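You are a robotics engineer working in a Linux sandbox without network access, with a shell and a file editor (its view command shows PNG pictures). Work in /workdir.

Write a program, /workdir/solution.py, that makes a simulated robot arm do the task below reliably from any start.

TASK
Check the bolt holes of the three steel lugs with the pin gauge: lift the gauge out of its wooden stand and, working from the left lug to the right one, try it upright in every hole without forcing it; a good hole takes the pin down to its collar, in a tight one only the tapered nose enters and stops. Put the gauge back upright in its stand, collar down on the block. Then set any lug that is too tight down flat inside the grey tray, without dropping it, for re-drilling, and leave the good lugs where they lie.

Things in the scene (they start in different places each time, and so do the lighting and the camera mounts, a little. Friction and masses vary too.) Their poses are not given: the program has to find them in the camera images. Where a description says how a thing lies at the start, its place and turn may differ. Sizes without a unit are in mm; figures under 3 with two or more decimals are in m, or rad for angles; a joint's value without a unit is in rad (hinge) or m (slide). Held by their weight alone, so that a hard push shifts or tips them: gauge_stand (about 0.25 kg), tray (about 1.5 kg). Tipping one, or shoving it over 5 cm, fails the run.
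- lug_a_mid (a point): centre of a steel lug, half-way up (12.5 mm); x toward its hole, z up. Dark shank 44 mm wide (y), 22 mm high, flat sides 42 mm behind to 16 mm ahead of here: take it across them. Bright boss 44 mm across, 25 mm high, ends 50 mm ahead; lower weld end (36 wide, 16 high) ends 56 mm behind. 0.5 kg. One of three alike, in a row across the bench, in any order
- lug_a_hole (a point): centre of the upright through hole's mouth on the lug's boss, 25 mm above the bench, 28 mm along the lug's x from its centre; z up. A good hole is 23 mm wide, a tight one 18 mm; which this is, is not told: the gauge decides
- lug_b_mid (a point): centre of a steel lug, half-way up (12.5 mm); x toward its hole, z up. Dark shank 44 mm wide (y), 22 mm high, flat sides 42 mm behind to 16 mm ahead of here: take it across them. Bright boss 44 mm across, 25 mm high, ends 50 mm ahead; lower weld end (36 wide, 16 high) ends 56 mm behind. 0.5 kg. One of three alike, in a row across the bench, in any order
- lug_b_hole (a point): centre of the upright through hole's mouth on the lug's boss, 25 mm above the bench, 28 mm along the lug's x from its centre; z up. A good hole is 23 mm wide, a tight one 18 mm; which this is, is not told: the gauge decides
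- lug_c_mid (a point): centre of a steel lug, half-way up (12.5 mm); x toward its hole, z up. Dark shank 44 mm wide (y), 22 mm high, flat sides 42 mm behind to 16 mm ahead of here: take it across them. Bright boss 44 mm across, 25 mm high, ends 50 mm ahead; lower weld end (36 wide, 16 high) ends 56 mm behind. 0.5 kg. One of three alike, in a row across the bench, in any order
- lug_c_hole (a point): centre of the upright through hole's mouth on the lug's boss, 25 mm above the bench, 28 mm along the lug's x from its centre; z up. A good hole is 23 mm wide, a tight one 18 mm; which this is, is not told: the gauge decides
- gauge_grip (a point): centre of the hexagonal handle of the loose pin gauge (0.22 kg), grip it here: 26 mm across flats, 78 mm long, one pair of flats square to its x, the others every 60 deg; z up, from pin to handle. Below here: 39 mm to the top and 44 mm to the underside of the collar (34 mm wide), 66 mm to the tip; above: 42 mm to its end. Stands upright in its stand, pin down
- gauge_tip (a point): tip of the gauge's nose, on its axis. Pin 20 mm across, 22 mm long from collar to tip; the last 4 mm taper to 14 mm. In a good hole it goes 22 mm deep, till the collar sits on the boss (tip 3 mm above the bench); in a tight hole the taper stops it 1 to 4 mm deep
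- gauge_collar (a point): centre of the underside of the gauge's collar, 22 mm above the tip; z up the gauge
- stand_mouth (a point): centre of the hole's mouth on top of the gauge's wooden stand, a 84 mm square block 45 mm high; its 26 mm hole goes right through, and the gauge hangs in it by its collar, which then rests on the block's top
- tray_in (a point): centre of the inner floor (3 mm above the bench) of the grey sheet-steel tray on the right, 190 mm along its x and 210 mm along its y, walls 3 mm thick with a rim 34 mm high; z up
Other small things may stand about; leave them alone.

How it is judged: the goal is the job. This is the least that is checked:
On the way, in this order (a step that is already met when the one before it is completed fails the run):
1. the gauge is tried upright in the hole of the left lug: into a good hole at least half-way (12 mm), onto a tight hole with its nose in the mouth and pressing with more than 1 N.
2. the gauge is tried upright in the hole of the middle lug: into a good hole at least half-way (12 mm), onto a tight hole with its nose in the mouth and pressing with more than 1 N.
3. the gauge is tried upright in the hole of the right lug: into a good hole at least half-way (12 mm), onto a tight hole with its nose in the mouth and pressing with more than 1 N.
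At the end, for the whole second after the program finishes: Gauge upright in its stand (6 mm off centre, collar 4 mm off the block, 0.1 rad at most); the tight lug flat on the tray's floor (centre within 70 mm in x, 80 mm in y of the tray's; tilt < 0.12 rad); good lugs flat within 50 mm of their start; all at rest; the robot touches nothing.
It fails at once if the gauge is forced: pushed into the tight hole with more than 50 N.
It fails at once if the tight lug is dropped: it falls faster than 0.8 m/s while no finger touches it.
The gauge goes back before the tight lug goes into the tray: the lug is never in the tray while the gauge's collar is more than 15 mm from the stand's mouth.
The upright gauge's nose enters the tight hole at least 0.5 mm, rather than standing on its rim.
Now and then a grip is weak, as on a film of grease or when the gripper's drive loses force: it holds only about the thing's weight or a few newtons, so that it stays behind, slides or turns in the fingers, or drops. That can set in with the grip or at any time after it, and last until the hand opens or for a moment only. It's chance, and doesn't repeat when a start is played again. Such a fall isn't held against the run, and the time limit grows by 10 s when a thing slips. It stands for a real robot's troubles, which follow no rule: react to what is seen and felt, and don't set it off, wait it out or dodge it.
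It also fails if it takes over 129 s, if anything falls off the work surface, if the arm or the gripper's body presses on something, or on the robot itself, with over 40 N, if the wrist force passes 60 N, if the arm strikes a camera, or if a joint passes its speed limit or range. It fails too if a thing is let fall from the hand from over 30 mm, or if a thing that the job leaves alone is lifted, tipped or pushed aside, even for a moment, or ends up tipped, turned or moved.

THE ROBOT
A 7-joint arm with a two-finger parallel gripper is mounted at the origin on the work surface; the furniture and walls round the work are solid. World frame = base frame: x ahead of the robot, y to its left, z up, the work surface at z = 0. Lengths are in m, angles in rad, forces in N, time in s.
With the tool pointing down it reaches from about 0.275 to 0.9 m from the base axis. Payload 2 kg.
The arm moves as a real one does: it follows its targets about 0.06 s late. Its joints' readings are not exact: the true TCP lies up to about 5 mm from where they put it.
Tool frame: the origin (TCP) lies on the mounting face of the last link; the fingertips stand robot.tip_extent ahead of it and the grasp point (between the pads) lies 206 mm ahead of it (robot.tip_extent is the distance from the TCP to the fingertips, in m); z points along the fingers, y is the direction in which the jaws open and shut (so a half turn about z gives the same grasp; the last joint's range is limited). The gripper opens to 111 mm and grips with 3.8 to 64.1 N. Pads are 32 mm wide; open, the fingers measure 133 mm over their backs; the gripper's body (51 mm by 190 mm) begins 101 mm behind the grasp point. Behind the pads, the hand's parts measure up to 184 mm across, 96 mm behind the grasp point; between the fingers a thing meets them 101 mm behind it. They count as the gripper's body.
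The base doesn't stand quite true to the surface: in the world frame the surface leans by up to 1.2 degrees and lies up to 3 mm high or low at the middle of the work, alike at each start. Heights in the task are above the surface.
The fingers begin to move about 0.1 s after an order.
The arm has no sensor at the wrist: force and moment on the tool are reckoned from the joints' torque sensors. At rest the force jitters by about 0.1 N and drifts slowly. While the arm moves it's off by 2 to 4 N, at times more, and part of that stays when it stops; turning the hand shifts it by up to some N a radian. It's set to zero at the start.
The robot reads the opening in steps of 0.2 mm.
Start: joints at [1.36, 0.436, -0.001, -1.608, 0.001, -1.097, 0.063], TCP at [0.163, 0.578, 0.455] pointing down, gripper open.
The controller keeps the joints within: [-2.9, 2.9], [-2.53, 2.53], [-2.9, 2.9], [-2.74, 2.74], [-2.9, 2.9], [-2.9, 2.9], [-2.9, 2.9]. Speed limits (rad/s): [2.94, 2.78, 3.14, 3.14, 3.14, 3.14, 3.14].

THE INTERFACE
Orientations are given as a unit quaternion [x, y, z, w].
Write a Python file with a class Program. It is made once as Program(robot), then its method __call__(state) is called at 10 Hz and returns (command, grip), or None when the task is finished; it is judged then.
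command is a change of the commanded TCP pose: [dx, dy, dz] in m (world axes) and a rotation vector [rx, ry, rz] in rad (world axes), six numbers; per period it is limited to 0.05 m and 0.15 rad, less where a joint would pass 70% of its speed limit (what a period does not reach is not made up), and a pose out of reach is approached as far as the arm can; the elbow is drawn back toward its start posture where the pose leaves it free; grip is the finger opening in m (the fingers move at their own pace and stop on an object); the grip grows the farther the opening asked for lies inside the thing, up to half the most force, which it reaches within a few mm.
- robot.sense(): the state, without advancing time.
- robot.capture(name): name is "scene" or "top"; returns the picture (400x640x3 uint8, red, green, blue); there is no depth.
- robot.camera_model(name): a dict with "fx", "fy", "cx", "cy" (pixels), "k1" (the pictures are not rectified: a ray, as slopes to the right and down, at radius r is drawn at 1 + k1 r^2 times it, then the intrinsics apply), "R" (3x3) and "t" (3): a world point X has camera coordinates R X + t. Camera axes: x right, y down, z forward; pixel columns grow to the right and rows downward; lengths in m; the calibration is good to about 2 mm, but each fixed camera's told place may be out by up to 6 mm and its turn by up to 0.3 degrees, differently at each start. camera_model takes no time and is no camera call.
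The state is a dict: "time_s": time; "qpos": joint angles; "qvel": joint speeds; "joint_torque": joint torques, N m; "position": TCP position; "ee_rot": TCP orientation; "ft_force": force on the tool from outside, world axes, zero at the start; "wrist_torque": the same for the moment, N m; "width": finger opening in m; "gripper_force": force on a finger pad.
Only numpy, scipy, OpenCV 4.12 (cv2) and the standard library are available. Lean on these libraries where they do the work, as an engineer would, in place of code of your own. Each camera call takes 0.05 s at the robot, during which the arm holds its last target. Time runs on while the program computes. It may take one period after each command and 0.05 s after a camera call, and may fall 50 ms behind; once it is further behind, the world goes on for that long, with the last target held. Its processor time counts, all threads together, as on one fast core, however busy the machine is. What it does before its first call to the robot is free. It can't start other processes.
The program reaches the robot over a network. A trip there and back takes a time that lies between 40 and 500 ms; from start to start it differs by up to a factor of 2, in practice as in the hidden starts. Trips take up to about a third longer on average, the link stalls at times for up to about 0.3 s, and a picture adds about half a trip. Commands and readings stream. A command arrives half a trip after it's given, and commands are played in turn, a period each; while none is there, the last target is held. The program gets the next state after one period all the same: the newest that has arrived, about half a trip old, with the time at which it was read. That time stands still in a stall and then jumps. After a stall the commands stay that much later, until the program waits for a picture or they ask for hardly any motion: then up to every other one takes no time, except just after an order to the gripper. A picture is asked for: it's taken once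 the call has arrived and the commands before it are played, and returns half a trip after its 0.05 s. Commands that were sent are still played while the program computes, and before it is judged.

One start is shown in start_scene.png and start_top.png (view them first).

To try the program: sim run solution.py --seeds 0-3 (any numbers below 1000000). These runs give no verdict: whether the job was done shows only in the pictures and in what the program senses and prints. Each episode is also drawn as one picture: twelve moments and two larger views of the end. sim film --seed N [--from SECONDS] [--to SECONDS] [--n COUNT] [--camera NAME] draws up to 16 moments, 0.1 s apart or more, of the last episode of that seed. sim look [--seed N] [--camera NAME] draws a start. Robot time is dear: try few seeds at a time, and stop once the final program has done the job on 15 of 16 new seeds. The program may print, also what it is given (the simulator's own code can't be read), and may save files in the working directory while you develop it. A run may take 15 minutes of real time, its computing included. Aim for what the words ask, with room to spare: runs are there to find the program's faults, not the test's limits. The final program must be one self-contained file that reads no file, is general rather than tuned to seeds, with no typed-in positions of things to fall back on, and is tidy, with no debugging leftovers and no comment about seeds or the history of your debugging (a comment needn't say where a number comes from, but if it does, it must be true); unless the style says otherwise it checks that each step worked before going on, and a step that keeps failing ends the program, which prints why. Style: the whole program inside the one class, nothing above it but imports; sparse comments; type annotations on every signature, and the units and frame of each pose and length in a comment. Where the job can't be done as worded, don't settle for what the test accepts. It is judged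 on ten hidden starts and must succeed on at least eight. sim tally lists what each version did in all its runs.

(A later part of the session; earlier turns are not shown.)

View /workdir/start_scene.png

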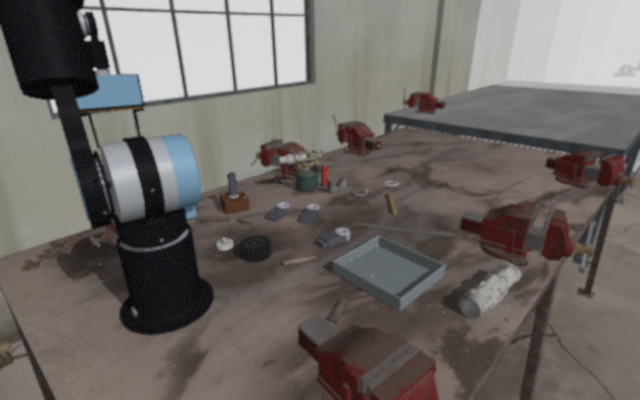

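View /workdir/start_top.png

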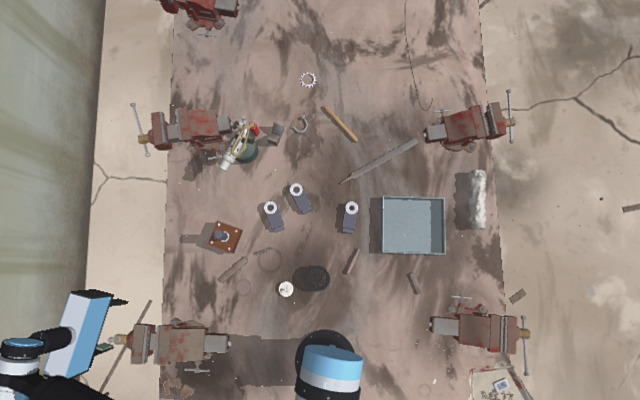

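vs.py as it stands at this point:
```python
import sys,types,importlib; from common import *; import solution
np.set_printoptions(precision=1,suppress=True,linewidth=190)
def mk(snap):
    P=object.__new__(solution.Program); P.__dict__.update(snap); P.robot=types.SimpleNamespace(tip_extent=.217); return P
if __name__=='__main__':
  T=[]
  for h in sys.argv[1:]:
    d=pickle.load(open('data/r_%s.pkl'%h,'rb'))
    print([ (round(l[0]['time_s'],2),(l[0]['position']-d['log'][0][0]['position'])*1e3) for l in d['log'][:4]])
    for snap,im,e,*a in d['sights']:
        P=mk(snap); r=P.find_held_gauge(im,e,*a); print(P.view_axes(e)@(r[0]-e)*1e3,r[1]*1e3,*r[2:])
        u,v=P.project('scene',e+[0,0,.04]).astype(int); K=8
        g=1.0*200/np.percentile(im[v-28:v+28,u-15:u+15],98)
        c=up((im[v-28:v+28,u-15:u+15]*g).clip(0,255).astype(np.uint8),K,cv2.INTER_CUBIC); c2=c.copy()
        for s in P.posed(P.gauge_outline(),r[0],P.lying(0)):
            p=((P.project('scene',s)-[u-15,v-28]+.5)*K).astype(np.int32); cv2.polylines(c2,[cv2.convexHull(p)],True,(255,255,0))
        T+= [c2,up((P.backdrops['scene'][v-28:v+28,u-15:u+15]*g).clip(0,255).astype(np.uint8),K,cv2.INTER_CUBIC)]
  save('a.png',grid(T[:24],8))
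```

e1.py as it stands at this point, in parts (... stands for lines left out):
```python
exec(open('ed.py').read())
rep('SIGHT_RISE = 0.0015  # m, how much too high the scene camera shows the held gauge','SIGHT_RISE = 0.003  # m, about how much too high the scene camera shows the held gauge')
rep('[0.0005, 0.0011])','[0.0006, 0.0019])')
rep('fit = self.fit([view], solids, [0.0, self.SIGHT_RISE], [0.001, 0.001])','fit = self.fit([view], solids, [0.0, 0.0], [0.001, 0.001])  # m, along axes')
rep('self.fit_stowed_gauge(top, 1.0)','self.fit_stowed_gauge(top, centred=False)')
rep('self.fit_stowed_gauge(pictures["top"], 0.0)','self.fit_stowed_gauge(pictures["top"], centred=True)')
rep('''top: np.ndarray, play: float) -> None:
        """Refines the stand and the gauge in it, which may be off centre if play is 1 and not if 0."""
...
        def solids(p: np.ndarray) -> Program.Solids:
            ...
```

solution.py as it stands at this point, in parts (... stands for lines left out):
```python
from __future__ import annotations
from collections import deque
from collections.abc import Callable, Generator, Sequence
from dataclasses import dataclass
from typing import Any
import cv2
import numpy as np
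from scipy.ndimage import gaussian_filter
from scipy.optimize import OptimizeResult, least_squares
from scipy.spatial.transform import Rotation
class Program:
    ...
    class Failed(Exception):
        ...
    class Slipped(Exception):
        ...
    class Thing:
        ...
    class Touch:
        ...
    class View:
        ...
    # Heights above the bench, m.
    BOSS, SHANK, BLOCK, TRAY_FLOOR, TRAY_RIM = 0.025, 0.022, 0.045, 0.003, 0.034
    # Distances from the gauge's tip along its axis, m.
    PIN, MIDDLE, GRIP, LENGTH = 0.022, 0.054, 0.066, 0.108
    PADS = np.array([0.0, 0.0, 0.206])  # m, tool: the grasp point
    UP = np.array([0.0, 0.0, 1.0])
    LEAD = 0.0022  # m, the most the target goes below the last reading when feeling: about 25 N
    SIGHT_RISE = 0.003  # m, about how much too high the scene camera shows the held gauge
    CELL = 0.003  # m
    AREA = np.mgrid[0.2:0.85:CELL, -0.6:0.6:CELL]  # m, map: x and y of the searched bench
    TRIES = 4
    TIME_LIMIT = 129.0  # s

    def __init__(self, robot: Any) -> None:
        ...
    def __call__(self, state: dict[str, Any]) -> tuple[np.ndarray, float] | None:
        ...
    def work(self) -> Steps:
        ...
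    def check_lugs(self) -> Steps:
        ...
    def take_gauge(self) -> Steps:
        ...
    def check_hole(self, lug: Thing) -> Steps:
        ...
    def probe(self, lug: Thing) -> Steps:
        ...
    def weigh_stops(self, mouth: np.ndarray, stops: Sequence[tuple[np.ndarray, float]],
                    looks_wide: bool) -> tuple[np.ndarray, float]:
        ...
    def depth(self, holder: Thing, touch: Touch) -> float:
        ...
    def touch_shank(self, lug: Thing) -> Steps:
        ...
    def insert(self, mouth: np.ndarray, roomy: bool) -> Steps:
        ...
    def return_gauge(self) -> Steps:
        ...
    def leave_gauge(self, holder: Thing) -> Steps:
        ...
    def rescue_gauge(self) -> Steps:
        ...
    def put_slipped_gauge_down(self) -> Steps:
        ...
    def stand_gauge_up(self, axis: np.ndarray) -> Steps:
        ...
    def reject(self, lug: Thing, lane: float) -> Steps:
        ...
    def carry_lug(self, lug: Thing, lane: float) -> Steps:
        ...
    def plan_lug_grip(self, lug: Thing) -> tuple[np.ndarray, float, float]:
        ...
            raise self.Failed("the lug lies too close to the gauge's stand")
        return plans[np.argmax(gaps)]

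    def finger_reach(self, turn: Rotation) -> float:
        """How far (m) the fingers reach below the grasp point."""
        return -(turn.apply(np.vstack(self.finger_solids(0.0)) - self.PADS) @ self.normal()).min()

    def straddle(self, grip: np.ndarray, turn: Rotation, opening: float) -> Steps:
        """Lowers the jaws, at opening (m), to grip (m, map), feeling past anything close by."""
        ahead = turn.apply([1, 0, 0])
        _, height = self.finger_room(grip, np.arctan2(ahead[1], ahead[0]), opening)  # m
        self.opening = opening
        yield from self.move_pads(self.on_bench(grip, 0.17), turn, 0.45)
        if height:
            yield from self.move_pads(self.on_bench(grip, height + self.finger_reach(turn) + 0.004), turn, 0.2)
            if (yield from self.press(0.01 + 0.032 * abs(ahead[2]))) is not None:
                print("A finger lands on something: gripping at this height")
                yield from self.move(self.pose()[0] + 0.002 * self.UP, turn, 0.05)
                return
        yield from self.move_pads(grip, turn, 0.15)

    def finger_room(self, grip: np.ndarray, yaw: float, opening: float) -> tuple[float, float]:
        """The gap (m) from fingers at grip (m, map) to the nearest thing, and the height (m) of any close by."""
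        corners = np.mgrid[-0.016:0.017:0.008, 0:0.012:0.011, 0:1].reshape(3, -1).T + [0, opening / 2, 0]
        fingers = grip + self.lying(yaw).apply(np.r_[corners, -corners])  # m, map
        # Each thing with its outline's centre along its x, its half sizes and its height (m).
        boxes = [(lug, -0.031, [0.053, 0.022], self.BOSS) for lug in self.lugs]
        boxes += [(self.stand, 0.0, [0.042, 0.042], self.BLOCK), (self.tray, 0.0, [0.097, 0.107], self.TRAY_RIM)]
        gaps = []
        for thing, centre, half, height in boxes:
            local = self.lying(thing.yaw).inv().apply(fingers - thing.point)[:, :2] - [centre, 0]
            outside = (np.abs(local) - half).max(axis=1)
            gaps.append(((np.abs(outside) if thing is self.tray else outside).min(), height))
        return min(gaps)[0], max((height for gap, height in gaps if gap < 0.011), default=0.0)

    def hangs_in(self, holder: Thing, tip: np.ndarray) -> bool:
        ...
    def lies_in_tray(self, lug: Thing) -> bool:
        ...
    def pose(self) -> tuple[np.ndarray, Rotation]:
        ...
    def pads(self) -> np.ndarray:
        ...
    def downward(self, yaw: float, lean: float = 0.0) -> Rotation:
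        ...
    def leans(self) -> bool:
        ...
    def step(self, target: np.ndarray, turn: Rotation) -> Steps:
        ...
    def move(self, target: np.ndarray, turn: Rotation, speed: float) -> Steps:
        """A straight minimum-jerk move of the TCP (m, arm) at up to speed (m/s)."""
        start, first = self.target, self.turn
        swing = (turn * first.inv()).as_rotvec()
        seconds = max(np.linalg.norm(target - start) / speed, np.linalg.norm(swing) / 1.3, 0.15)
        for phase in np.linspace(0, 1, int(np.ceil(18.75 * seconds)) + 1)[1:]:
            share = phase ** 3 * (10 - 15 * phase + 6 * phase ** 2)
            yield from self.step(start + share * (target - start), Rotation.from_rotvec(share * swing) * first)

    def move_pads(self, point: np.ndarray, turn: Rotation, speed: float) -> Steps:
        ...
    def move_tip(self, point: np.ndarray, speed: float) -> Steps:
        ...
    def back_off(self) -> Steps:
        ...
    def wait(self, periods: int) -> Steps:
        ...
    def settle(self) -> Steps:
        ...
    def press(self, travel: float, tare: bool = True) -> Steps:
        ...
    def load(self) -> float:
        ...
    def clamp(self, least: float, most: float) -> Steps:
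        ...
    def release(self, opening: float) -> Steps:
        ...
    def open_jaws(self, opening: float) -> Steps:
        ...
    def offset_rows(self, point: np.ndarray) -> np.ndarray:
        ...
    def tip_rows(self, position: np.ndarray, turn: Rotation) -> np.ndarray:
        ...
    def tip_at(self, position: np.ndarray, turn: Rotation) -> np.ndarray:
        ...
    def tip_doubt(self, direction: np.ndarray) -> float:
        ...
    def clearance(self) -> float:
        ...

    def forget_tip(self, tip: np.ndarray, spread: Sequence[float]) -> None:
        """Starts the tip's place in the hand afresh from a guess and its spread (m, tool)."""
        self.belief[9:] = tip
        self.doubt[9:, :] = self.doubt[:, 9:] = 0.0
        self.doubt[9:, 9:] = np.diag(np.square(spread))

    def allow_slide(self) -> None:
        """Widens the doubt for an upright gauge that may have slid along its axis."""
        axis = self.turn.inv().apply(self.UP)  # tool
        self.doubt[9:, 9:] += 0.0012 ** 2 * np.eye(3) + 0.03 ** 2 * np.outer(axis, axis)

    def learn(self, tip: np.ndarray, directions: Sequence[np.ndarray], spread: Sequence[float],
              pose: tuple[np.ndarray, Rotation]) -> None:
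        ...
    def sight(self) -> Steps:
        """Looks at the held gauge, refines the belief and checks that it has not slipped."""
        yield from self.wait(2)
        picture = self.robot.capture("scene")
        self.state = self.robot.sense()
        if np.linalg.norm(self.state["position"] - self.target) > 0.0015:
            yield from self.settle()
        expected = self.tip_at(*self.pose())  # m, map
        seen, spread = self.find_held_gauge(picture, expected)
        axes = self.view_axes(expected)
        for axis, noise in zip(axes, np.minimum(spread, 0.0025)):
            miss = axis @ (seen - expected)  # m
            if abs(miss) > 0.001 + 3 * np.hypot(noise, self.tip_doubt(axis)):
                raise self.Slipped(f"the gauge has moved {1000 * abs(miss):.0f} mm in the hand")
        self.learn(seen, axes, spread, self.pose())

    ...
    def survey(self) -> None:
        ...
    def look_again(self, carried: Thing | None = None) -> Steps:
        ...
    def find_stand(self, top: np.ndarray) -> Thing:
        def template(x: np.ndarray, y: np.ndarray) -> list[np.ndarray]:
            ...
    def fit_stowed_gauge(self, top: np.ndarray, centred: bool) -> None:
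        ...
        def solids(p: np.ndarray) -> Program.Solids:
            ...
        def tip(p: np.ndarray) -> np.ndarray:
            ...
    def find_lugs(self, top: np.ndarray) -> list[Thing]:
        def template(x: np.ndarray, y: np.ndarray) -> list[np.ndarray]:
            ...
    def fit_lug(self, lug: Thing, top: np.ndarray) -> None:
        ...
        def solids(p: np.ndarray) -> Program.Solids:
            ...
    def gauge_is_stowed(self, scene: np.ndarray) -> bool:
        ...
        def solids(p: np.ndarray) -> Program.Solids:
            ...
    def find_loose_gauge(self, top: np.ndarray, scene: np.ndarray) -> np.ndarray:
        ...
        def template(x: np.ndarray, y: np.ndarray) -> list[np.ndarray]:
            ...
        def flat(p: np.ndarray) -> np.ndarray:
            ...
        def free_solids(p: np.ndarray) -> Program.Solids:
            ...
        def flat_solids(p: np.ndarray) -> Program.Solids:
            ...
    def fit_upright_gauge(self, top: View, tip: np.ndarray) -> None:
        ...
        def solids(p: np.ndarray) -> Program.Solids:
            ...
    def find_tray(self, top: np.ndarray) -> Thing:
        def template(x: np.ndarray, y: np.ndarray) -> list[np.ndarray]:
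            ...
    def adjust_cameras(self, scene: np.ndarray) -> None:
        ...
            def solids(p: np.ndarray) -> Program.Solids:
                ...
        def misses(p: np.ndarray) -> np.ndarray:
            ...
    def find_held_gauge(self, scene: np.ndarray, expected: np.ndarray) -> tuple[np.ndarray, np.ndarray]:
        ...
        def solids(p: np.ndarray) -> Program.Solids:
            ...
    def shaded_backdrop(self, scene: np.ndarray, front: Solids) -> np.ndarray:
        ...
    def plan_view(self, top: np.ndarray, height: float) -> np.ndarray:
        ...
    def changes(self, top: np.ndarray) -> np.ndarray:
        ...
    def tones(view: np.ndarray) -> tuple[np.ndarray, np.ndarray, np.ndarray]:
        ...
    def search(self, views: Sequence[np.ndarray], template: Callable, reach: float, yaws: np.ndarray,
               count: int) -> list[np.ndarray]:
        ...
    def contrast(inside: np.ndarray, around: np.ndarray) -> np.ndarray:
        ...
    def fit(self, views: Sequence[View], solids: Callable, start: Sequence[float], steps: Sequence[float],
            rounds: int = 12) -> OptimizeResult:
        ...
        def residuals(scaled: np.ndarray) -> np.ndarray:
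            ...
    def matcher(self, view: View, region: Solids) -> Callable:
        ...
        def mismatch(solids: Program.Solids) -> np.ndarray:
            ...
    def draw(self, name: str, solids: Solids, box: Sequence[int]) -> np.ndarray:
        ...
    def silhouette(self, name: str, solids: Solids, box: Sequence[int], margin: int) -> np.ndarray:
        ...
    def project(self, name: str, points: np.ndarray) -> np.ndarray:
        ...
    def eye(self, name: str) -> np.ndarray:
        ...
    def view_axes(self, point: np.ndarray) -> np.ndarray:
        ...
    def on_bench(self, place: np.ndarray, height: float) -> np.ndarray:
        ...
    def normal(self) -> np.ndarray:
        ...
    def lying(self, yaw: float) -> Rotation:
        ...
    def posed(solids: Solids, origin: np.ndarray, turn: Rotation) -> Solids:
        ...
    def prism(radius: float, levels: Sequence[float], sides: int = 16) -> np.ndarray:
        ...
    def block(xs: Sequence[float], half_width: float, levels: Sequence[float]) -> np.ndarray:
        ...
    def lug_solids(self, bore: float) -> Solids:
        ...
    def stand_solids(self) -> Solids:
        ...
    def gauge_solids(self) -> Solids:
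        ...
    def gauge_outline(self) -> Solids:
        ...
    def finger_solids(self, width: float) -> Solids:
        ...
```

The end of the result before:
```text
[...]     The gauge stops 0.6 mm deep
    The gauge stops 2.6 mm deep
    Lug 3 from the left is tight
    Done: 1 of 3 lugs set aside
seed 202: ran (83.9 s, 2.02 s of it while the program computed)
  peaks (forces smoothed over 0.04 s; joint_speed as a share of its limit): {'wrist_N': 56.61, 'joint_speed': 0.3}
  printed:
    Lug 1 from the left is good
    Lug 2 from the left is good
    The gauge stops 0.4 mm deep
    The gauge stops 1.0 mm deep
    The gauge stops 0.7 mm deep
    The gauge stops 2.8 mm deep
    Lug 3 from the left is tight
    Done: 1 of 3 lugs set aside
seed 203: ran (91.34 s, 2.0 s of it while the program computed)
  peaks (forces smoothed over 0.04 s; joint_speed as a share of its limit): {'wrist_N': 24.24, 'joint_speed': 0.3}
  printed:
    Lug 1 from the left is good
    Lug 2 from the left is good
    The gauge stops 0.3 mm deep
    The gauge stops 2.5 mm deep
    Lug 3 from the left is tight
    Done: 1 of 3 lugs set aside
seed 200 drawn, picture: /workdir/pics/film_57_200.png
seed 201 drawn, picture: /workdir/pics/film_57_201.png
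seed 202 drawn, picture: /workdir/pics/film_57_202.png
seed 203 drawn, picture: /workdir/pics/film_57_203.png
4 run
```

```bash
cd /workdir && cat >> dev.py <<'E'
    def weigh_stops(s,m,stops,w):
        r=super().weigh_stops(m,stops,w); a=s.view_axes(m)[0]; A=np.array([np.cross(s.UP,a),a])
        print(s.t(),'spot (along,across)',A@(stops[-1][0]-m)*1e3,'next',A@(r[0]-m)*1e3,'%.2f'%r[1]); return r
E
sim run dev.py --seeds 202; cat lg.py
```

View /workdir/pics/film_57_202.png

```text
seed 202: ran (85.63 s, 1.99 s of it while the program computed)
  peaks (forces smoothed over 0.04 s; joint_speed as a share of its limit): {'wrist_N': 56.75, 'joint_speed': 0.3}
  printed:
    id 9fd64c
      0.0 lug scores [71.6 68.6 63.5]
    plane [-1.   8.7  9.2] stand [459.6 334.3  46. ] bores [25.1 25.5 20.8]
      5.6 clamp 25.8 31.9
      7.2 sight miss [-3.  -1.9] sd [0.9 2. ] doubt [4.2 0.5]
      9.0 sight miss [-1.3 -0.7] sd [0.7 2. ] doubt [1.  0.9]
     15.1 contact tip z 2.1  b [ 3.  -2.1  0.1] h [ -0.2  -0.1 272.6] lat [5.8 2.8]
     16.8 sight miss [ 0.4 -1.6] sd [0.7 1.9] doubt [0.6 0.4]
    Lug 1 from the left is good
     18.9 sight miss [-0.3  0.1] sd [0.6 1.9] doubt [0.9 1. ]
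     25.2 contact tip z 1.3  b [ 3. -2. -0.] h [ -0.4  -0.1 271.8] lat [4.1 3.6]
     27.0 sight miss [ 0.  -0.8] sd [0.6 2. ] doubt [0.5 0.6]
    Lug 2 from the left is good
     28.8 sight miss [-1.  -1.5] sd [0.7 2. ] doubt [0.7 0.8]
     31.3 contact tip z 25.1  b [ 3.2 -2.1 -0.1] h [ -0.6  -0.1 271.2] lat [4.  2.7]
     34.1 contact tip z 22.5  b [ 3.2 -2.1 -0.1] h [ -0.6  -0.1 271.2] lat [2.3 1.5]
    The gauge stops 0.5 mm deep
     35.2 spot (along,across) [0. 0.] next [-1.5  0. ] 0.99
     37.3 contact tip z 24.2  b [ 3.2 -2.1 -0.1] h [ -0.5  -0.1 271.3] lat [4.9 1.6]
    The gauge stops 0.8 mm deep
     37.6 spot (along,across) [-1.5  0. ] next [-1.   1.3] 0.99
     39.7 contact tip z 24.5  b [ 3.2 -2.1 -0.1] h [ -0.5  -0.1 271.3] lat [3.6 3. ]
    The gauge stops 0.5 mm deep
     40.0 spot (along,across) [-1.   1.3] next [-1.2 -1.2] 0.99
     42.1 contact tip z 24.3  b [ 3.2 -2.1 -0.1] h [ -0.5  -0.1 271.3] lat [2.5 2.6]
    The gauge stops 0.7 mm deep
     42.4 spot (along,across) [-1.2 -1.2] next [-2.7 -0.5] 0.99
     45.0 contact tip z 22.3  b [ 3.2 -2.1 -0.1] h [ -0.5  -0.1 271.3] lat [5.2 3.1]
    The gauge stops 2.7 mm deep
     45.3 spot (along,across) [-2.7 -0.5] next [-2.7 -1.7] 0.97
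     46.5 sight miss [-0.4  0. ] sd [0.7 2. ] doubt [0.5 0.5]
    Lug 3 from the left is tight
     50.3 sight miss [-0.2 -1.1] sd [0.8 2. ] doubt [0.5 0.4]
     55.6 contact tip z 23.1  b [ 3.1 -2.1 -0.1] h [  0.   -0.1 271.3] lat [3.8 1.6]
     57.2 confirm [-0.3 -0. ] 4.4
    lean 0.0
     57.2 straddle 0.062 [ 8.9 34. ]
     68.4 clamp 44.2 31.7
     77.3 contact tip z -44.9  b [ 3.1 -2.1 -0.1] h [  0.   -0.1 271.3] lat [3.5 3.2]
     83.2 lug scores [79.4 78.  67.2]
       lugs moved [  0.4   1.5 161.7]
    Done: 1 of 3 lugs set aside
    q range [-0.5  0.  -0.3 -2.3 -0.2 -1.1 -1.2] [ 1.4  0.7  0.5 -1.6  0.2 -0.5  0.3]
seed 202 drawn, picture: /workdir/pics/film_58_202.png
1 run
import sys,pickle,numpy as np
np.set_printoptions(precision=1,suppress=True,linewidth=190)
d=pickle.load(open('data/r_%s.pkl'%sys.argv[1],'rb')); a,b=map(float,sys.argv[2:4]); k=int(sys.argv[4]) if len(sys.argv)>4 else 1
for st,p,g in d['log'][::k]:
    if a<=st['time_s']<=b: print('%.2f'%st['time_s'],p*1e3,(st['position']-p)*1e3,'%.3f'%abs(st['qvel']).max(),st['ft_force'],'%.1f %.1f %.1f'%(g*1e3,st['width']*1e3,st['gripper_force']))
```

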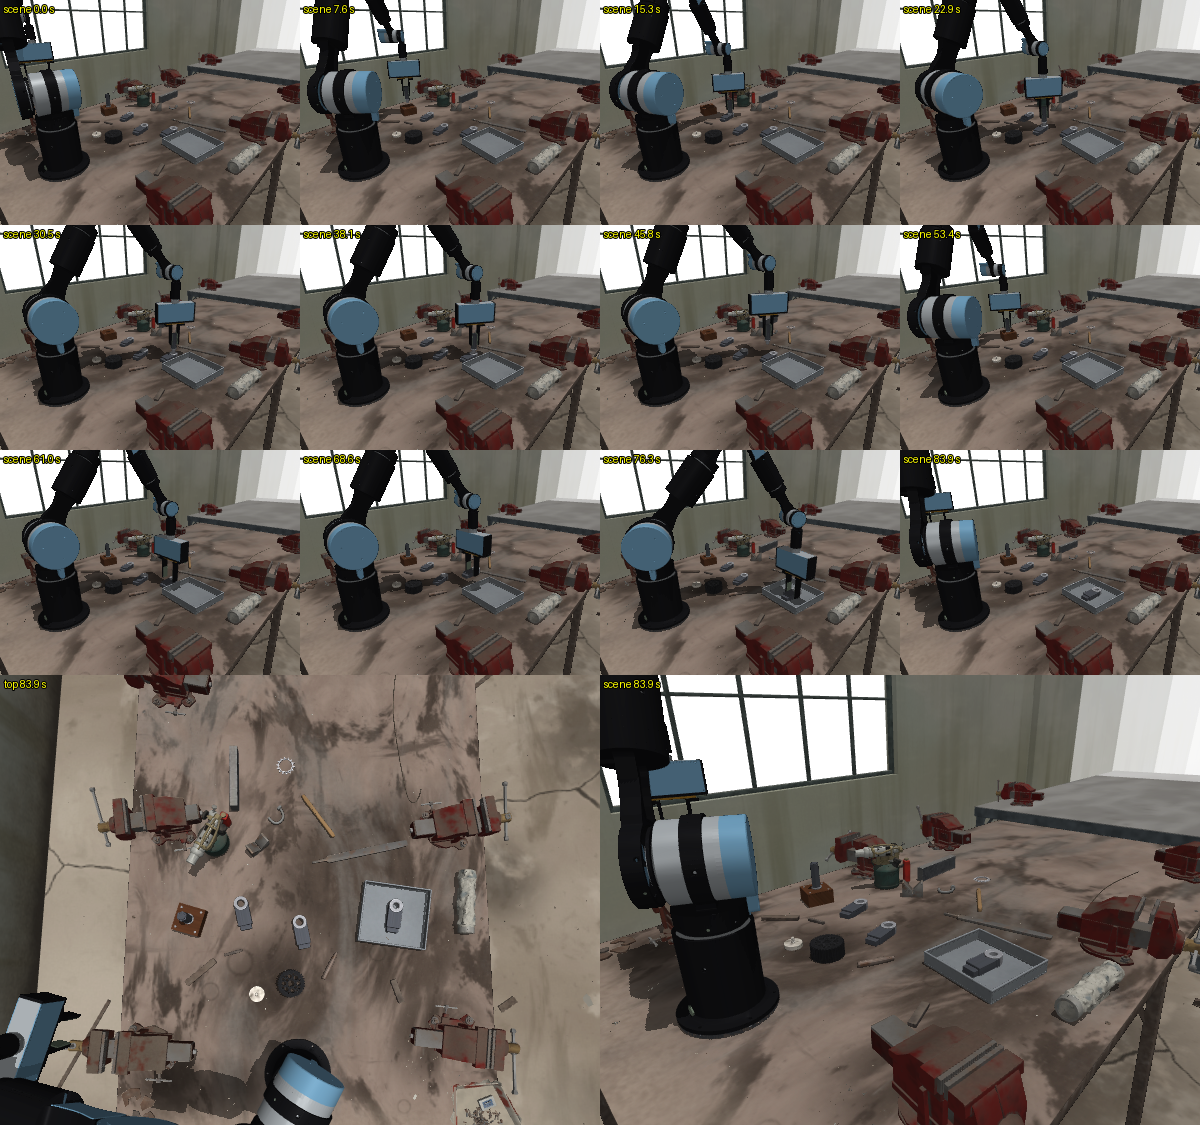

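```bash
cd /workdir && python3 - <<'E'
import pickle,numpy as np,cv2
d=pickle.load(open('data/r_9fd64c.pkl','rb'))
for st,p,g in d['log']:
    if np.linalg.norm(st['ft_force'])>25: print(st['time_s'],np.round(st['ft_force'],1))
im=d['pics'][0][2]; print(d['pics'][0][1]); cv2.imwrite('a.png',cv2.resize(im[160:280,300:460,::-1],None,fx=7,fy=7,interpolation=cv2.INTER_CUBIC))
E
python3 lg.py 9fd64c 66 73 1
```

View /workdir/a.png

```text
25.1667 [-2.7  3.4 24.8]
25.2417 [-3.1  3.5 28.2]
25.3667 [-4.   3.6 30. ]
25.4583 [-4.   3.3 30.1]
25.575 [-3.8  2.9 30.3]
25.6667 [-4.2  2.7 29.1]
top
66.03 [ 502.1 -150.3  217.7] [-0.5 -0.2 -1. ] 0.007 [-0.1  1.5 12. ] 62.0 62.0 6.6
66.14 [ 502.1 -150.3  217.7] [-0.5 -0.1 -1.1] 0.007 [ 0.1  1.4 11.6] 62.0 62.0 6.6
66.27 [ 502.1 -150.3  217.7] [-0.5 -0.2 -1. ] 0.007 [-0.   1.6 11.7] 62.0 62.0 6.6
66.36 [ 502.1 -150.3  217.7] [-0.5 -0.2 -1.1] 0.006 [ 0.2  1.4 11.6] 62.0 62.0 6.6
66.45 [ 502.1 -150.3  217.7] [-0.5 -0.1 -1.1] 0.007 [ 0.1  1.5 11.5] 62.0 62.0 6.6
66.57 [ 502.1 -150.3  217.7] [-0.5 -0.2 -1. ] 0.005 [ 0.2  1.6 11.6] 62.0 62.0 6.6
66.65 [ 502.1 -150.3  217.7] [-0.5 -0.1 -1.1] 0.006 [ 0.2  1.5 11.6] 62.0 62.0 6.6
66.75 [ 501.7 -150.5  216.9] [-0.1 -0.  -0.2] 0.006 [ 0.3  1.5 11.7] 62.0 62.0 6.6
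66.84 [ 502.  -150.4  217.5] [-0.4 -0.1 -0.8] 0.005 [ 0.2  1.3 11.6] 62.0 62.0 6.6
66.94 [ 502.1 -150.3  217.7] [-0.5 -0.1 -1.1] 0.005 [ 0.3  1.3 11.5] 62.0 62.0 6.6
67.05 [ 502.1 -150.3  217.7] [-0.5 -0.2 -1.1] 0.005 [ 0.1  1.7 11.5] 62.0 62.0 6.6
67.14 [ 502.1 -150.3  217.7] [-0.5 -0.1 -1. ] 0.005 [0.2 0.7 9.2] 62.0 62.0 5.4
67.21 [ 502.1 -150.3  217.7] [-0.6 -0.1 -1. ] 0.013 [0.1 0.3 6. ] 62.0 62.0 3.6
67.35 [ 502.1 -150.3  217.7] [-0.4  0.  -0.8] 0.049 [ 2.6 -0.4 -1.7] 62.0 62.0 0.0
67.37 [ 502.1 -150.3  217.7] [-0.3  0.  -0.7] 0.036 [ 2.3 -0.8 -1.3] 30.0 62.0 0.0
67.55 [ 502.1 -150.3  217.7] [0.2 0.2 0.5] 0.012 [ 1.8  1.  -2. ] 30.0 62.0 0.0
67.66 [ 502.1 -150.3  217.7] [0.3 0.2 1. ] 0.007 [ 2.   0.2 -1.9] 30.0 62.0 0.0
67.76 [ 502.1 -150.3  217.7] [0.4 0.1 1.3] 0.004 [ 1.9 -0.  -1.7] 30.0 62.0 0.0
67.84 [ 502.1 -150.3  217.7] [0.4 0.1 1.3] 0.005 [ 1.9  0.5 -1.1] 30.0 62.0 0.0
67.93 [ 502.1 -150.3  217.7] [0.5 0.1 1.4] 0.004 [ 1.6  0.6 -1.3] 30.0 50.2 0.0
68.06 [ 502.1 -150.3  217.7] [0.5 0.1 1.4] 0.004 [ 1.8  0.3 -2.4] 30.0 44.2 31.7
68.10 [ 502.1 -150.3  217.7] [0.5 0.1 1.4] 0.004 [ 2.1  0.2 -2.4] 30.0 44.2 31.7
68.21 [ 502.1 -150.3  217.7] [0.5 0.1 1.4] 0.004 [ 1.6  0.1 -3.1] 30.0 44.2 31.7
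68.36 [ 502.1 -150.3  218. ] [0.5 0.1 1.1] 0.004 [ 1.6  0.  -4.2] 30.0 44.2 31.7
68.42 [ 502.1 -150.3  219.8] [ 0.5  0.1 -0.7] 0.003 [ 1.6  0.3 -4.4] 30.0 44.2 31.7
68.55 [ 502.1 -150.3  223.9] [ 0.6  0.1 -4.8] 0.006 [ 1.8 -0.4 -5.3] 30.0 44.2 31.7
68.65 [ 502.1 -150.3  230.3] [  0.7   0.1 -11.1] 0.004 [ 1.5 -0.1 -6.2] 30.0 44.2 31.7
68.75 [ 502.1 -150.3  238.5] [  0.7   0.1 -18.9] 0.024 [ 1.2 -0.1 -6.3] 30.0 44.2 31.7
68.84 [ 502.1 -150.3  247.7] [  0.4   0.2 -26.9] 0.032 [ 2.4 -0.2 -6.7] 30.0 44.2 31.7
68.96 [ 502.1 -150.3  256.9] [ -0.    0.3 -32.7] 0.107 [ 2.6 -1.  -5.4] 30.0 44.2 31.7
69.06 [ 502.1 -150.3  265.1] [ -0.2   0.3 -34.8] 0.144 [ 1.8  0.  -5.3] 30.0 44.2 31.7
69.13 [ 502.1 -150.3  271.5] [  0.1  -0.  -34.8] 0.172 [ 1.6  0.4 -5.7] 30.0 44.2 31.7
69.26 [ 502.1 -150.3  275.6] [  0.4  -0.1 -26.8] 0.196 [ 2.3 -1.4 -5.4] 30.0 44.2 31.7
69.35 [ 502.1 -150.3  277.4] [  0.5   0.1 -19.9] 0.191 [ 1.5 -0.3 -4.6] 30.0 44.2 31.7
69.46 [ 502.1 -150.3  277.7] [  0.6   0.1 -11. ] 0.161 [ 2.4 -0.2 -5.5] 30.0 44.2 31.7
69.56 [ 501.9 -151.1  277.7] [ 0.7  0.9 -4.6] 0.118 [ 3.5 -1.  -5.4] 30.0 44.2 31.7
69.63 [ 501.2 -155.9  277.6] [ 1.5  5.7 -1.2] 0.082 [ 1.4 -1.  -6.1] 30.0 44.2 31.7
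69.75 [ 499.6 -166.7  277.4] [ 3.1 16.4  1.5] 0.028 [ 1.2 -0.9 -6.5] 30.0 44.2 31.7
69.86 [ 497.  -183.4  277.2] [ 5.6 33.2  2. ] 0.004 [ 1.4 -0.8 -6.3] 30.0 44.2 31.7
69.96 [ 493.6 -205.   276.8] [ 8.8 54.4  2.4] 0.040 [ 2.4  0.2 -6.6] 30.0 44.2 31.7
70.06 [ 489.9 -229.2  276.4] [12.  74.7  3.1] 0.127 [ 1.   1.1 -6. ] 30.0 44.2 31.7
70.17 [ 486.1 -253.3  276. ] [14.3 88.   3.7] 0.274 [ 2.9 -0.1 -5.8] 30.0 44.2 31.7
70.22 [ 482.8 -274.9  275.6] [ 16.2 100.2   3.9] 0.347 [ 2.7  1.4 -4.7] 30.0 44.2 31.7
70.35 [ 480.2 -291.7  275.4] [14.6 91.1  3.6] 0.444 [ 2.9  0.9 -6.4] 30.0 44.2 31.7
70.45 [ 478.6 -302.4  275.2] [12.3 77.4  3.3] 0.479 [ 1.2  0.1 -5.2] 30.0 44.2 31.7
70.56 [ 477.8 -307.2  275.1] [ 8.5 55.   2.9] 0.454 [ 1.8  0.2 -4.2] 30.0 44.2 31.7
70.62 [ 477.7 -308.   275.1] [ 6.  40.3  2.6] 0.410 [ 1.9 -0.4 -5. ] 30.0 44.2 31.7
70.76 [ 477.7 -308.   274.8] [ 1.7 15.1  2.2] 0.277 [ 3.1 -1.5 -6.2] 30.0 44.2 31.7
70.83 [ 477.7 -308.   273.1] [0.2 6.  3.6] 0.177 [ 1.2 -0.7 -6.6] 30.0 44.2 31.7
70.96 [ 477.7 -308.   269.3] [-0.4 -0.4  7.1] 0.036 [ 2.5 -0.4 -6.3] 30.0 44.2 31.7
71.04 [ 477.7 -308.   263.5] [ 0.1 -0.3 12.8] 0.015 [ 1.6 -0.1 -7.2] 30.0 44.2 31.7
71.16 [ 477.7 -308.   256.4] [ 0.8  0.5 19.9] 0.009 [ 2.  -0.4 -4.5] 30.0 44.2 31.7
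71.25 [ 477.7 -308.   248.8] [ 1.2  0.6 27.1] 0.056 [ 1.9 -1.  -4.9] 30.0 44.2 31.7
71.35 [ 477.7 -308.   241.6] [ 1.6  0.9 31.2] 0.088 [ 2.3 -0.3 -5.3] 30.0 44.2 31.7
71.44 [ 477.7 -308.   235.9] [ 1.4  1.  31.6] 0.122 [ 3.4 -1.9 -5.7] 30.0 44.2 31.7
71.55 [ 477.7 -308.   232.1] [ 0.9  0.7 27.1] 0.148 [ 0.3 -0.8 -5.1] 30.0 44.2 31.7
71.65 [ 477.7 -308.   230.4] [ 0.6  0.3 20.8] 0.150 [ 3.2 -0.2 -3.7] 30.0 44.2 31.7
71.74 [ 477.7 -308.   230.1] [ 0.4  0.2 14.2] 0.138 [ 2.3  0.7 -5.3] 30.0 44.2 31.7
71.85 [ 477.7 -308.   230.1] [0.4 0.1 7.5] 0.102 [ 2.1  0.5 -4.9] 30.0 44.2 31.7
71.96 [ 477.7 -308.   230.1] [0.4 0.1 3.2] 0.059 [ 0.8 -1.  -4.9] 30.0 44.2 31.7
72.04 [ 477.7 -308.   230.1] [0.4 0.1 1.7] 0.029 [ 0.8 -0.1 -3.8] 30.0 44.2 31.7
72.16 [ 477.7 -308.   230.1] [0.5 0.1 1.4] 0.007 [ 1.4  0.5 -5. ] 30.0 44.2 31.7
72.24 [ 477.7 -308.   230.1] [0.6 0.1 1.3] 0.006 [ 1.7 -0.1 -5.1] 30.0 44.2 31.7
72.36 [ 477.7 -308.   230.1] [0.5 0.1 1.3] 0.005 [ 1.8 -0.1 -5.3] 30.0 44.2 31.7
72.46 [ 477.7 -308.   230.1] [0.5 0.1 1.2] 0.005 [ 2.4 -0.4 -5.9] 30.0 44.2 31.7
72.54 [ 477.7 -308.   230.1] [0.4 0.1 1.2] 0.005 [ 2.3 -0.1 -5.8] 30.0 44.2 31.7
72.66 [ 477.7 -308.   230.1] [0.5 0.1 1.1] 0.004 [ 2.5  0.1 -6.2] 30.0 44.2 31.7
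72.77 [ 477.7 -308.   230.1] [0.5 0.1 1.3] 0.004 [ 2.3  0.4 -5.9] 30.0 44.2 31.7
72.83 [ 477.7 -308.   230.1] [0.5 0.1 1.4] 0.004 [ 3.1  1.2 -5.3] 30.0 44.2 31.7
72.94 [ 477.7 -308.   230.1] [0.5 0.1 1.5] 0.004 [ 2.8  0.9 -5.4] 30.0 44.2 31.7
```

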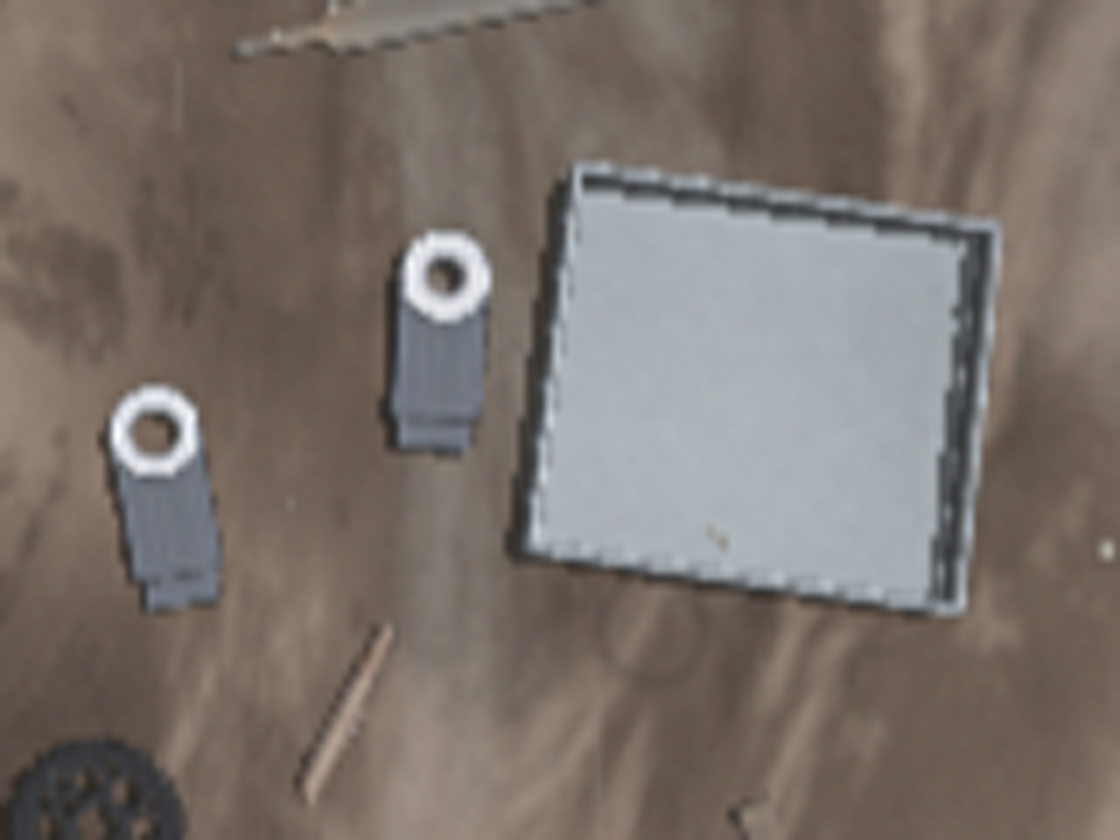

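```bash
cd /workdir && python3 lg.py 9fd64c 60 65.2 1; sim film --seed 202 --from 62 --to 68 --n 4 --camera scene
```

```text
60.04 [ 502.1 -150.3  346.3] [-0.   0.4 25.5] 0.085 [ 1.3 -0.4 -1.4] 62.0 62.0 0.0
60.16 [ 502.1 -150.3  329.8] [ 0.6  0.9 41.7] 0.082 [1.1 0.  0.6] 62.0 62.0 0.0
60.25 [ 502.1 -150.3  311.2] [ 0.5  0.8 58.2] 0.116 [ 1.2 -0.5  0.3] 62.0 62.0 0.0
60.33 [ 502.1 -150.3  292.7] [ 0.3  0.6 72. ] 0.200 [0.5 0.2 2.2] 62.0 62.0 0.0
60.46 [ 502.1 -150.3  276.1] [ 0.1  0.  73.5] 0.321 [ 1.1 -0.6  1. ] 62.0 62.0 0.0
60.56 [ 502.1 -150.3  263.2] [ 0.  -0.1 69.2] 0.383 [ 1.3 -0.5  0.5] 62.0 62.0 0.0
60.64 [ 502.1 -150.3  255. ] [-0.  -0.1 61.8] 0.410 [ 1.  -0.8 -1.2] 62.0 62.0 0.0
60.74 [ 502.1 -150.3  251.3] [-0.2 -0.1 46.3] 0.400 [ 0.9  0.2 -0.7] 62.0 62.0 0.0
60.86 [ 502.1 -150.3  250.7] [-0.3 -0.2 26.5] 0.331 [ 2.3 -0.8 -0.2] 62.0 62.0 0.0
60.95 [ 502.1 -150.3  250.7] [-0.4 -0.2 13.7] 0.255 [ 2.1 -1.6 -1.5] 62.0 62.0 0.0
61.05 [ 502.1 -150.3  250.7] [-0.4 -0.2  4.6] 0.155 [ 1.   0.  -1.7] 62.0 62.0 0.0
61.12 [ 502.1 -150.3  250.7] [-0.3 -0.1  1.5] 0.083 [ 1.5 -0.4 -0.1] 62.0 62.0 0.0
61.26 [ 502.1 -150.3  250.7] [ 0.  -0.1  0.1] 0.042 [ 1.8 -0.4  0.3] 62.0 62.0 0.0
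61.27 [ 502.1 -150.3  249.9] [ 0.  -0.1  0.9] 0.041 [ 1.6 -0.2  0.2] 62.0 62.0 0.0
61.45 [ 502.1 -150.3  249.2] [0.2 0.1 2.2] 0.039 [0.7 1.  0.1] 62.0 62.0 0.0
61.55 [ 502.1 -150.3  249.2] [0.1 0.  2.3] 0.031 [ 0.8  0.7 -0.1] 62.0 62.0 0.0
61.63 [ 502.1 -150.3  249.1] [ 0.1 -0.   2.2] 0.034 [0.7 0.4 0.3] 62.0 62.0 0.0
61.70 [ 502.1 -150.3  249. ] [ 0.1 -0.1  2.2] 0.033 [ 0.5 -0.1  0.2] 62.0 62.0 0.0
61.83 [ 502.1 -150.3  248.2] [ 0.1 -0.   2.2] 0.035 [ 0.8 -0.  -0.3] 62.0 62.0 0.0
61.94 [ 502.1 -150.3  247.7] [ 0.  -0.1  2.2] 0.031 [ 1.4  1.  -0.3] 62.0 62.0 0.0
62.05 [ 502.1 -150.3  247.3] [-0.  -0.1  2.2] 0.030 [ 1.5 -0.1  0.3] 62.0 62.0 0.0
62.14 [ 502.1 -150.3  246.9] [-0.  -0.1  2.2] 0.029 [1.3 0.3 1.1] 62.0 62.0 0.0
62.26 [ 502.1 -150.3  246.5] [ 0.  -0.1  2.2] 0.029 [1.  0.6 0.9] 62.0 62.0 0.0
62.35 [ 502.1 -150.3  246.1] [ 0.  -0.1  2.2] 0.027 [1.3 1.1 0.8] 62.0 62.0 0.0
62.44 [ 502.1 -150.3  245.8] [ 0.  -0.1  2.2] 0.026 [ 2.   0.5 -0.5] 62.0 62.0 0.0
62.51 [ 502.1 -150.3  245.5] [ 0.  -0.1  2.2] 0.026 [ 2.1  1.1 -0.7] 62.0 62.0 0.0
62.66 [ 502.1 -150.3  245. ] [ 0.  -0.1  2.2] 0.024 [ 2.4  0.6 -0.5] 62.0 62.0 0.0
62.76 [ 502.1 -150.3  244.6] [ 0.  -0.1  2.2] 0.024 [ 2.   0.  -0.2] 62.0 62.0 0.0
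62.85 [ 502.1 -150.3  244.3] [ 0.  -0.1  2.2] 0.022 [ 1.8 -0.4 -1. ] 62.0 62.0 0.0
62.96 [ 502.1 -150.3  244. ] [ 0.  -0.1  2.2] 0.022 [ 1.1 -0.2 -0.9] 62.0 62.0 0.0
63.05 [ 502.1 -150.3  243.7] [ 0.  -0.1  2.2] 0.021 [ 0.3  0.4 -0.8] 62.0 62.0 0.0
63.14 [ 502.1 -150.3  243.4] [ 0.1 -0.1  2.2] 0.020 [ 0.8  0.1 -1. ] 62.0 62.0 0.0
63.26 [ 502.1 -150.3  243. ] [ 0.1 -0.1  2.2] 0.019 [ 1.4 -0.  -0. ] 62.0 62.0 0.0
63.34 [ 502.1 -150.3  242.8] [ 0.1 -0.1  2.2] 0.019 [ 1.7 -0.6 -0.3] 62.0 62.0 0.0
63.46 [ 502.1 -150.3  242.2] [ 0.  -0.1  2.2] 0.018 [ 1.2 -0.6 -0.3] 62.0 62.0 0.0
63.50 [ 502.1 -150.3  242. ] [ 0.  -0.1  2.2] 0.017 [ 0.5 -0.6 -0.6] 62.0 62.0 0.0
63.64 [ 502.1 -150.3  241.5] [ 0.  -0.1  2.2] 0.017 [ 0.3 -0.7 -1.8] 62.0 62.0 0.0
63.72 [ 502.1 -150.3  241.2] [ 0.  -0.1  2.2] 0.017 [ 0.5 -0.8 -1.5] 62.0 62.0 0.0
63.85 [ 502.1 -150.3  240.7] [ 0.  -0.1  2.2] 0.016 [ 0.7 -1.4 -1. ] 62.0 62.0 0.0
63.96 [ 502.1 -150.3  240.2] [-0.  -0.1  2.2] 0.014 [ 0. -2. -1.] 62.0 62.0 0.0
64.03 [ 502.1 -150.3  240. ] [ 0.  -0.1  2.2] 0.015 [-0.1 -2.  -0.7] 62.0 62.0 0.0
64.12 [ 502.1 -150.3  239.6] [ 0.  -0.1  2.2] 0.015 [ 0.8 -1.8 -0.5] 62.0 62.0 0.0
64.25 [ 502.1 -150.3  239.1] [ 0.  -0.1  2.2] 0.013 [ 1.4 -0.6 -0.4] 62.0 62.0 0.0
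64.35 [ 502.1 -150.3  238.6] [ 0.  -0.1  2.2] 0.014 [ 2.1 -0.1 -0. ] 62.0 62.0 0.0
64.45 [ 502.1 -150.3  234.2] [-0.  -0.1  6.2] 0.013 [ 2.1 -0.9  0.9] 62.0 62.0 0.0
64.56 [ 502.1 -150.3  222.1] [ 0.  -0.1 18. ] 0.012 [ 1.9 -1.1  0.3] 62.0 62.0 0.0
64.66 [ 502.1 -150.3  217.7] [ 0.  -0.1 22. ] 0.012 [ 1.7 -0.3  0.1] 62.0 62.0 0.0
64.75 [ 502.1 -150.3  217.7] [ 0.  -0.1 21.5] 0.013 [ 1.8 -0.9  0.1] 62.0 62.0 0.0
64.86 [ 502.1 -150.3  217.7] [ 0.3 -0.1 19.1] 0.114 [ 1.4 -0.3  1.1] 62.0 62.0 0.0
64.95 [ 502.1 -150.3  217.7] [ 0.7 -0.2 11.3] 0.260 [ 0.8  0.1 -0.1] 62.0 62.0 0.0
65.03 [ 502.1 -150.3  217.7] [ 0.  -0.1  2.4] 0.172 [ 1.9 -1.5 -1.9] 62.0 62.0 0.0
65.15 [ 502.1 -150.3  217.7] [-0.  -0.3 -1. ] 0.024 [-1.4  2.7 11.7] 62.0 62.0 6.8
picture: /workdir/pics/part_4_202.png
```

```bash
cd /workdir && cat > ms.py <<'E'
from vs import *; import glob,os
for f in sorted(glob.glob('data/r_*.pkl'),key=os.path.getmtime):
    d=pickle.load(open(f,'rb'))
    if len(d.get('sights',[]))<6: continue
    P=mk(d['sights'][-1][0]); L=d['log']
    pos=np.array([l[0]['position'] for l in L]); F=np.array([l[0]['ft_force'][2] for l in L]); w=np.array([l[0]['width'] for l in L]); T=np.array([l[1] for l in L])
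    from scipy.ndimage import label
    lab,n=label((F>9)&(w<.03)); C=[]
    for k in range(1,n+1):
        i=np.where(lab==k)[0]; i=i[len(i)//2]; C.append(np.r_[T[i][:2],pos[i][2]-P.on_bench(pos[i],0)[2]-.272])
    C=np.array(C); C=C[(abs(C[:,2]-.024)<.005)&(np.linalg.norm(C[:,:2]-d['sights'][0][2][:2],axis=1)>.03)]
    if not len(C): continue
    a=P.view_axes(C[0])[0]; A=np.array([np.cross(P.UP,a),a])
    C=C[np.linalg.norm(C[:,:2]-C[0,:2],axis=1)<.02]
    print(f[7:13],'y %.2f'%C[0,1],*[np.r_[A@(c-C[0]),c[2]-C[0,2]]*1e3 for c in C[1:]])
E
python3 ms.py
```

```text
44dced y -0.19 [-0.8 -1.8 -0. ]
27b7be y 0.06
84f267 y 0.02
34de3d y 0.11
cd4c93 y -0.03 [ 2.6 -0.   0.4] [-3.1  0.  -1.9]
e0ccd8 y 0.07
c791b1 y -0.04
b6c853 y -0.03
bd63ef y -0.17
ba11ca y 0.05
87d1d3 y -0.19 [ 1.9 -0.   0.7]
e1ba8b y -0.13
68a84a y -0.04
d21804 y 0.16
200a57 y -0.10
0445ae y -0.15 [-2.2  0.1 -1.5]
9fd64c y -0.15 [-1.7  0.  -0.3] [-1.2  1.3  0. ] [-1.5 -1.2 -0.2] [-3.  -0.5 -2.2]
```

```bash
cd /workdir && cat > e2.py <<'E'
exec(open('ed.py').read())
rep('SIGHT_RISE = 0.003 ','SIGHT_RISE = 0.0015 ')
between('    def straddle(','    def finger_room(','''    def straddle(self, grip: np.ndarray, turn: Rotation, opening: float) -> Steps:
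        """Lowers the jaws, at opening (m), to grip (m, map), feeling for things close by and for the bench."""
        ahead = turn.apply([1, 0, 0])
        _, height = self.finger_room(grip, np.arctan2(ahead[1], ahead[0]), opening)  # m
        reach = self.finger_reach(turn)  # m
        bench = self.on_bench(grip, 0.0)[2]  # m, map
        # The stretches to be felt along, from and to heights of the grasp point (m, map).
        stretches = [(max(bench + reach + 0.01, grip[2]), grip[2])]
        if height:
            level = bench + reach + height  # m, map
            stretches.insert(0, (level + 0.007, level - 0.005 - 0.032 * abs(ahead[2])))
        self.opening = opening
        yield from self.move_pads(self.on_bench(grip, 0.17), turn, 0.45)
        for start, end in stretches:
            yield from self.move_pads(np.r_[grip[:2], start], turn, 0.2)
            if (yield from self.press(start - end)) is not None:
                print("A finger touches down: gripping just above")
                yield from self.move(self.pose()[0] + 0.002 * self.UP, turn, 0.05)
                return
        yield from self.move_pads(grip, turn, 0.05)

''')
rep('''        seconds = max(np.linalg.norm(target - start) / speed, np.linalg.norm(swing) / 1.3, 0.15)
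''','''        distance = np.linalg.norm(target - start)  # m
        shortest = np.clip(2 * np.sqrt(distance), 0.15, 0.35)  # s; an abrupt move overshoots
        seconds = max(distance / speed, np.linalg.norm(swing) / 1.3, shortest)
''')
rep('''    def allow_slide(self) -> None:
        """Widens the doubt for an upright gauge that may have slid along its axis."""''','''    def allow_slide(self, length: float = 0.03) -> None:
        """Widens the doubt for an upright gauge that may have slid about length (m) along its axis."""''')
rep('+ 0.03 ** 2 * np.outer','+ length ** 2 * np.outer')
between('        for axis, noise in zip(axes','        self.learn(seen, axes','''        misses = axes @ (seen - expected)  # m, along the view axes
        for axis, miss, noise in zip(axes, np.abs(misses), np.minimum(spread, 0.0025)):
            if miss > 0.002 + 3 * np.hypot(noise, self.tip_doubt(axis)):
                raise self.Slipped(f"the gauge has moved {1000 * miss:.0f} mm in the hand")
        if misses[1] < -0.003:
            self.allow_slide(-misses[1])
''')
done()
E
python3 e2.py && awk 'length>120' solution.py; sim run dev.py --seeds 202,200
```

```text
seed 202: ran (78.39 s, 2.09 s of it while the program computed)
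  peaks (forces smoothed over 0.04 s; joint_speed as a share of its limit): {'wrist_N': 33.72, 'joint_speed': 0.3}
  printed:
    id 9fd64c
      0.0 lug scores [71.6 68.6 63.5]
    plane [-1.   8.7  9.2] stand [459.6 334.3  46. ] bores [25.1 25.5 20.8]
      5.7 clamp 25.8 31.9
      7.2 sight miss [-2.9 -0.3] sd [0.9 2. ] doubt [4.2 0.5]
      9.1 sight miss [-1.1  0.8] sd [0.7 2. ] doubt [1.  0.9]
     15.0 contact tip z 2.4  b [ 2.8 -1.9  0. ] h [ -0.   -0.1 272.3] lat [4.1 3.1]
     16.7 sight miss [ 0.1 -0.2] sd [0.7 1.9] doubt [0.6 0.4]
    Lug 1 from the left is good
     18.8 sight miss [-0.4  1.4] sd [0.6 1.9] doubt [0.9 1. ]
     25.1 contact tip z 1.5  b [ 2.8 -2.  -0. ] h [  0.1  -0.1 271.7] lat [5.1 2.6]
     26.9 sight miss [-0.2  0.4] sd [0.6 2. ] doubt [0.5 0.6]
    Lug 2 from the left is good
     28.7 sight miss [-0.8 -0.5] sd [0.7 2. ] doubt [0.7 0.8]
     31.4 contact tip z 25.0  b [ 3.  -2.1 -0.1] h [  0.1  -0.1 271.1] lat [4.  2.7]
     34.3 contact tip z 22.5  b [ 3.  -2.1 -0.1] h [  0.1  -0.1 271.1] lat [1.8 2.5]
    The gauge stops 0.6 mm deep
     35.5 spot (along,across) [0. 0.] next [-1.5  0. ] 0.99
     38.0 contact tip z 22.4  b [ 2.9 -2.1 -0.1] h [  0.1  -0.1 271.3] lat [5.1 3.2]
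    The gauge stops 2.6 mm deep
     38.4 spot (along,across) [-1.5  0. ] next [-1.3  1.3] 0.97
     39.8 sight miss [-0.2  0.9] sd [0.7 2. ] doubt [0.5 0.5]
    Lug 3 from the left is tight
     43.6 sight miss [0.  0.2] sd [0.8 2. ] doubt [0.5 0.4]
     48.8 contact tip z 23.2  b [ 2.9 -2.1 -0.1] h [  0.5  -0.1 271.3] lat [3.9 2. ]
     50.4 confirm [-0.4 -0.2] 4.3
    lean 0.0
     50.4 straddle 0.062 [ 8.9 34. ]
     62.4 clamp 44.0 31.8
     70.1 contact tip z -45.8  b [ 2.9 -2.1 -0.1] h [  0.5  -0.1 271.3] lat [3.8 4.9]
     76.0 lug scores [78.9 77.5 66.9]
       lugs moved [  0.4   1.  162.3]
    Done: 1 of 3 lugs set aside
    q range [-0.5  0.  -0.3 -2.3 -0.2 -1.1 -1.2] [ 1.4  0.7  0.5 -1.6  0.2 -0.5  0.3]
seed 200: ran (84.43 s, 2.1 s of it while the program computed)
  peaks (forces smoothed over 0.04 s; joint_speed as a share of its limit): {'wrist_N': 27.85, 'joint_speed': 0.3}
  printed:
    id c5a44b
      0.0 lug scores [73.  71.9 61.3]
    plane [ 0.8 -0.  13. ] stand [533.1 281.9  48.4] bores [25.5 24.7 20.1]
      6.9 clamp 25.8 32.0
      8.7 sight miss [-0.8 -0.3] sd [1.1 2.3] doubt [3.8 0.8]
     10.7 sight miss [-0.4 -0.1] sd [0.7 1.9] doubt [1.2 0.9]
     17.8 contact tip z 3.4  b [ 0.5 -0.9  0.1] h [ -0.2  -0.  272.4] lat [2.9 2.9]
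     19.6 sight miss [-0.1  0.5] sd [0.7 1.9] doubt [0.6 0.4]
    Lug 1 from the left is good
     21.4 sight miss [-0.   1.1] sd [0.7 2. ] doubt [0.7 0.7]
     28.2 contact tip z 2.3  b [ 0.5 -1.   0.1] h [ -0.   -0.  272.6] lat [3.1 2.5]
     30.2 sight miss [-1.   0.1] sd [0.7 1.9] doubt [0.5 0.5]
    Lug 2 from the left is good
     32.0 sight miss [0.5 0.9] sd [0.7 1.9] doubt [0.7 0.8]
     35.6 contact tip z 23.2  b [ 0.6 -1.1  0. ] h [ -0.1  -0.  272.3] lat [3.5 3.1]
     40.0 contact tip z 20.7  b [ 0.6 -1.1  0. ] h [ -0.1  -0.  272.3] lat [6.6 5.7]
    The gauge stops 0.8 mm deep
     41.2 spot (along,across) [0. 0.] next [-1.3 -0. ] 0.98
     44.4 contact tip z 22.5  b [ 0.6 -1.1 -0. ] h [ -0.2  -0.  272. ] lat [6.7 4.5]
    The gauge stops 2.6 mm deep
     44.7 spot (along,across) [-1.3 -0. ] next [-1.  -1.2] 0.97
     46.4 sight miss [-0.5  0.4] sd [0.7 1.9] doubt [0.5 0.5]
    Lug 3 from the left is tight
     49.8 sight miss [ 0.4 -0.5] sd [1.  2.4] doubt [0.6 0.5]
     56.5 contact tip z 22.7  b [ 0.6 -1.2 -0. ] h [  0.  -0. 272.] lat [4.9 1.7]
     58.2 confirm [-0.1 -0.3] 3.6
    lean 0.0
     58.2 straddle 0.08199999999999999 [18.9  0. ]
     67.0 clamp 44.2 31.7
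     75.7 contact tip z -45.7  b [ 0.6 -1.2 -0. ] h [  0.  -0. 272.] lat [3.9 6.3]
     81.7 lug scores [77.7 69.2 64.1]
       lugs moved [  0.1   0.8 189.4]
    Done: 1 of 3 lugs set aside
    q range [-0.5  0.  -0.3 -2.2 -0.2 -1.1 -0.7] [ 1.4  0.7  0.5 -1.6  0.2 -0.5  0.2]
seed 200 drawn, picture: /workdir/pics/film_60_200.png
seed 202 drawn, picture: /workdir/pics/film_60_202.png
2 run
```

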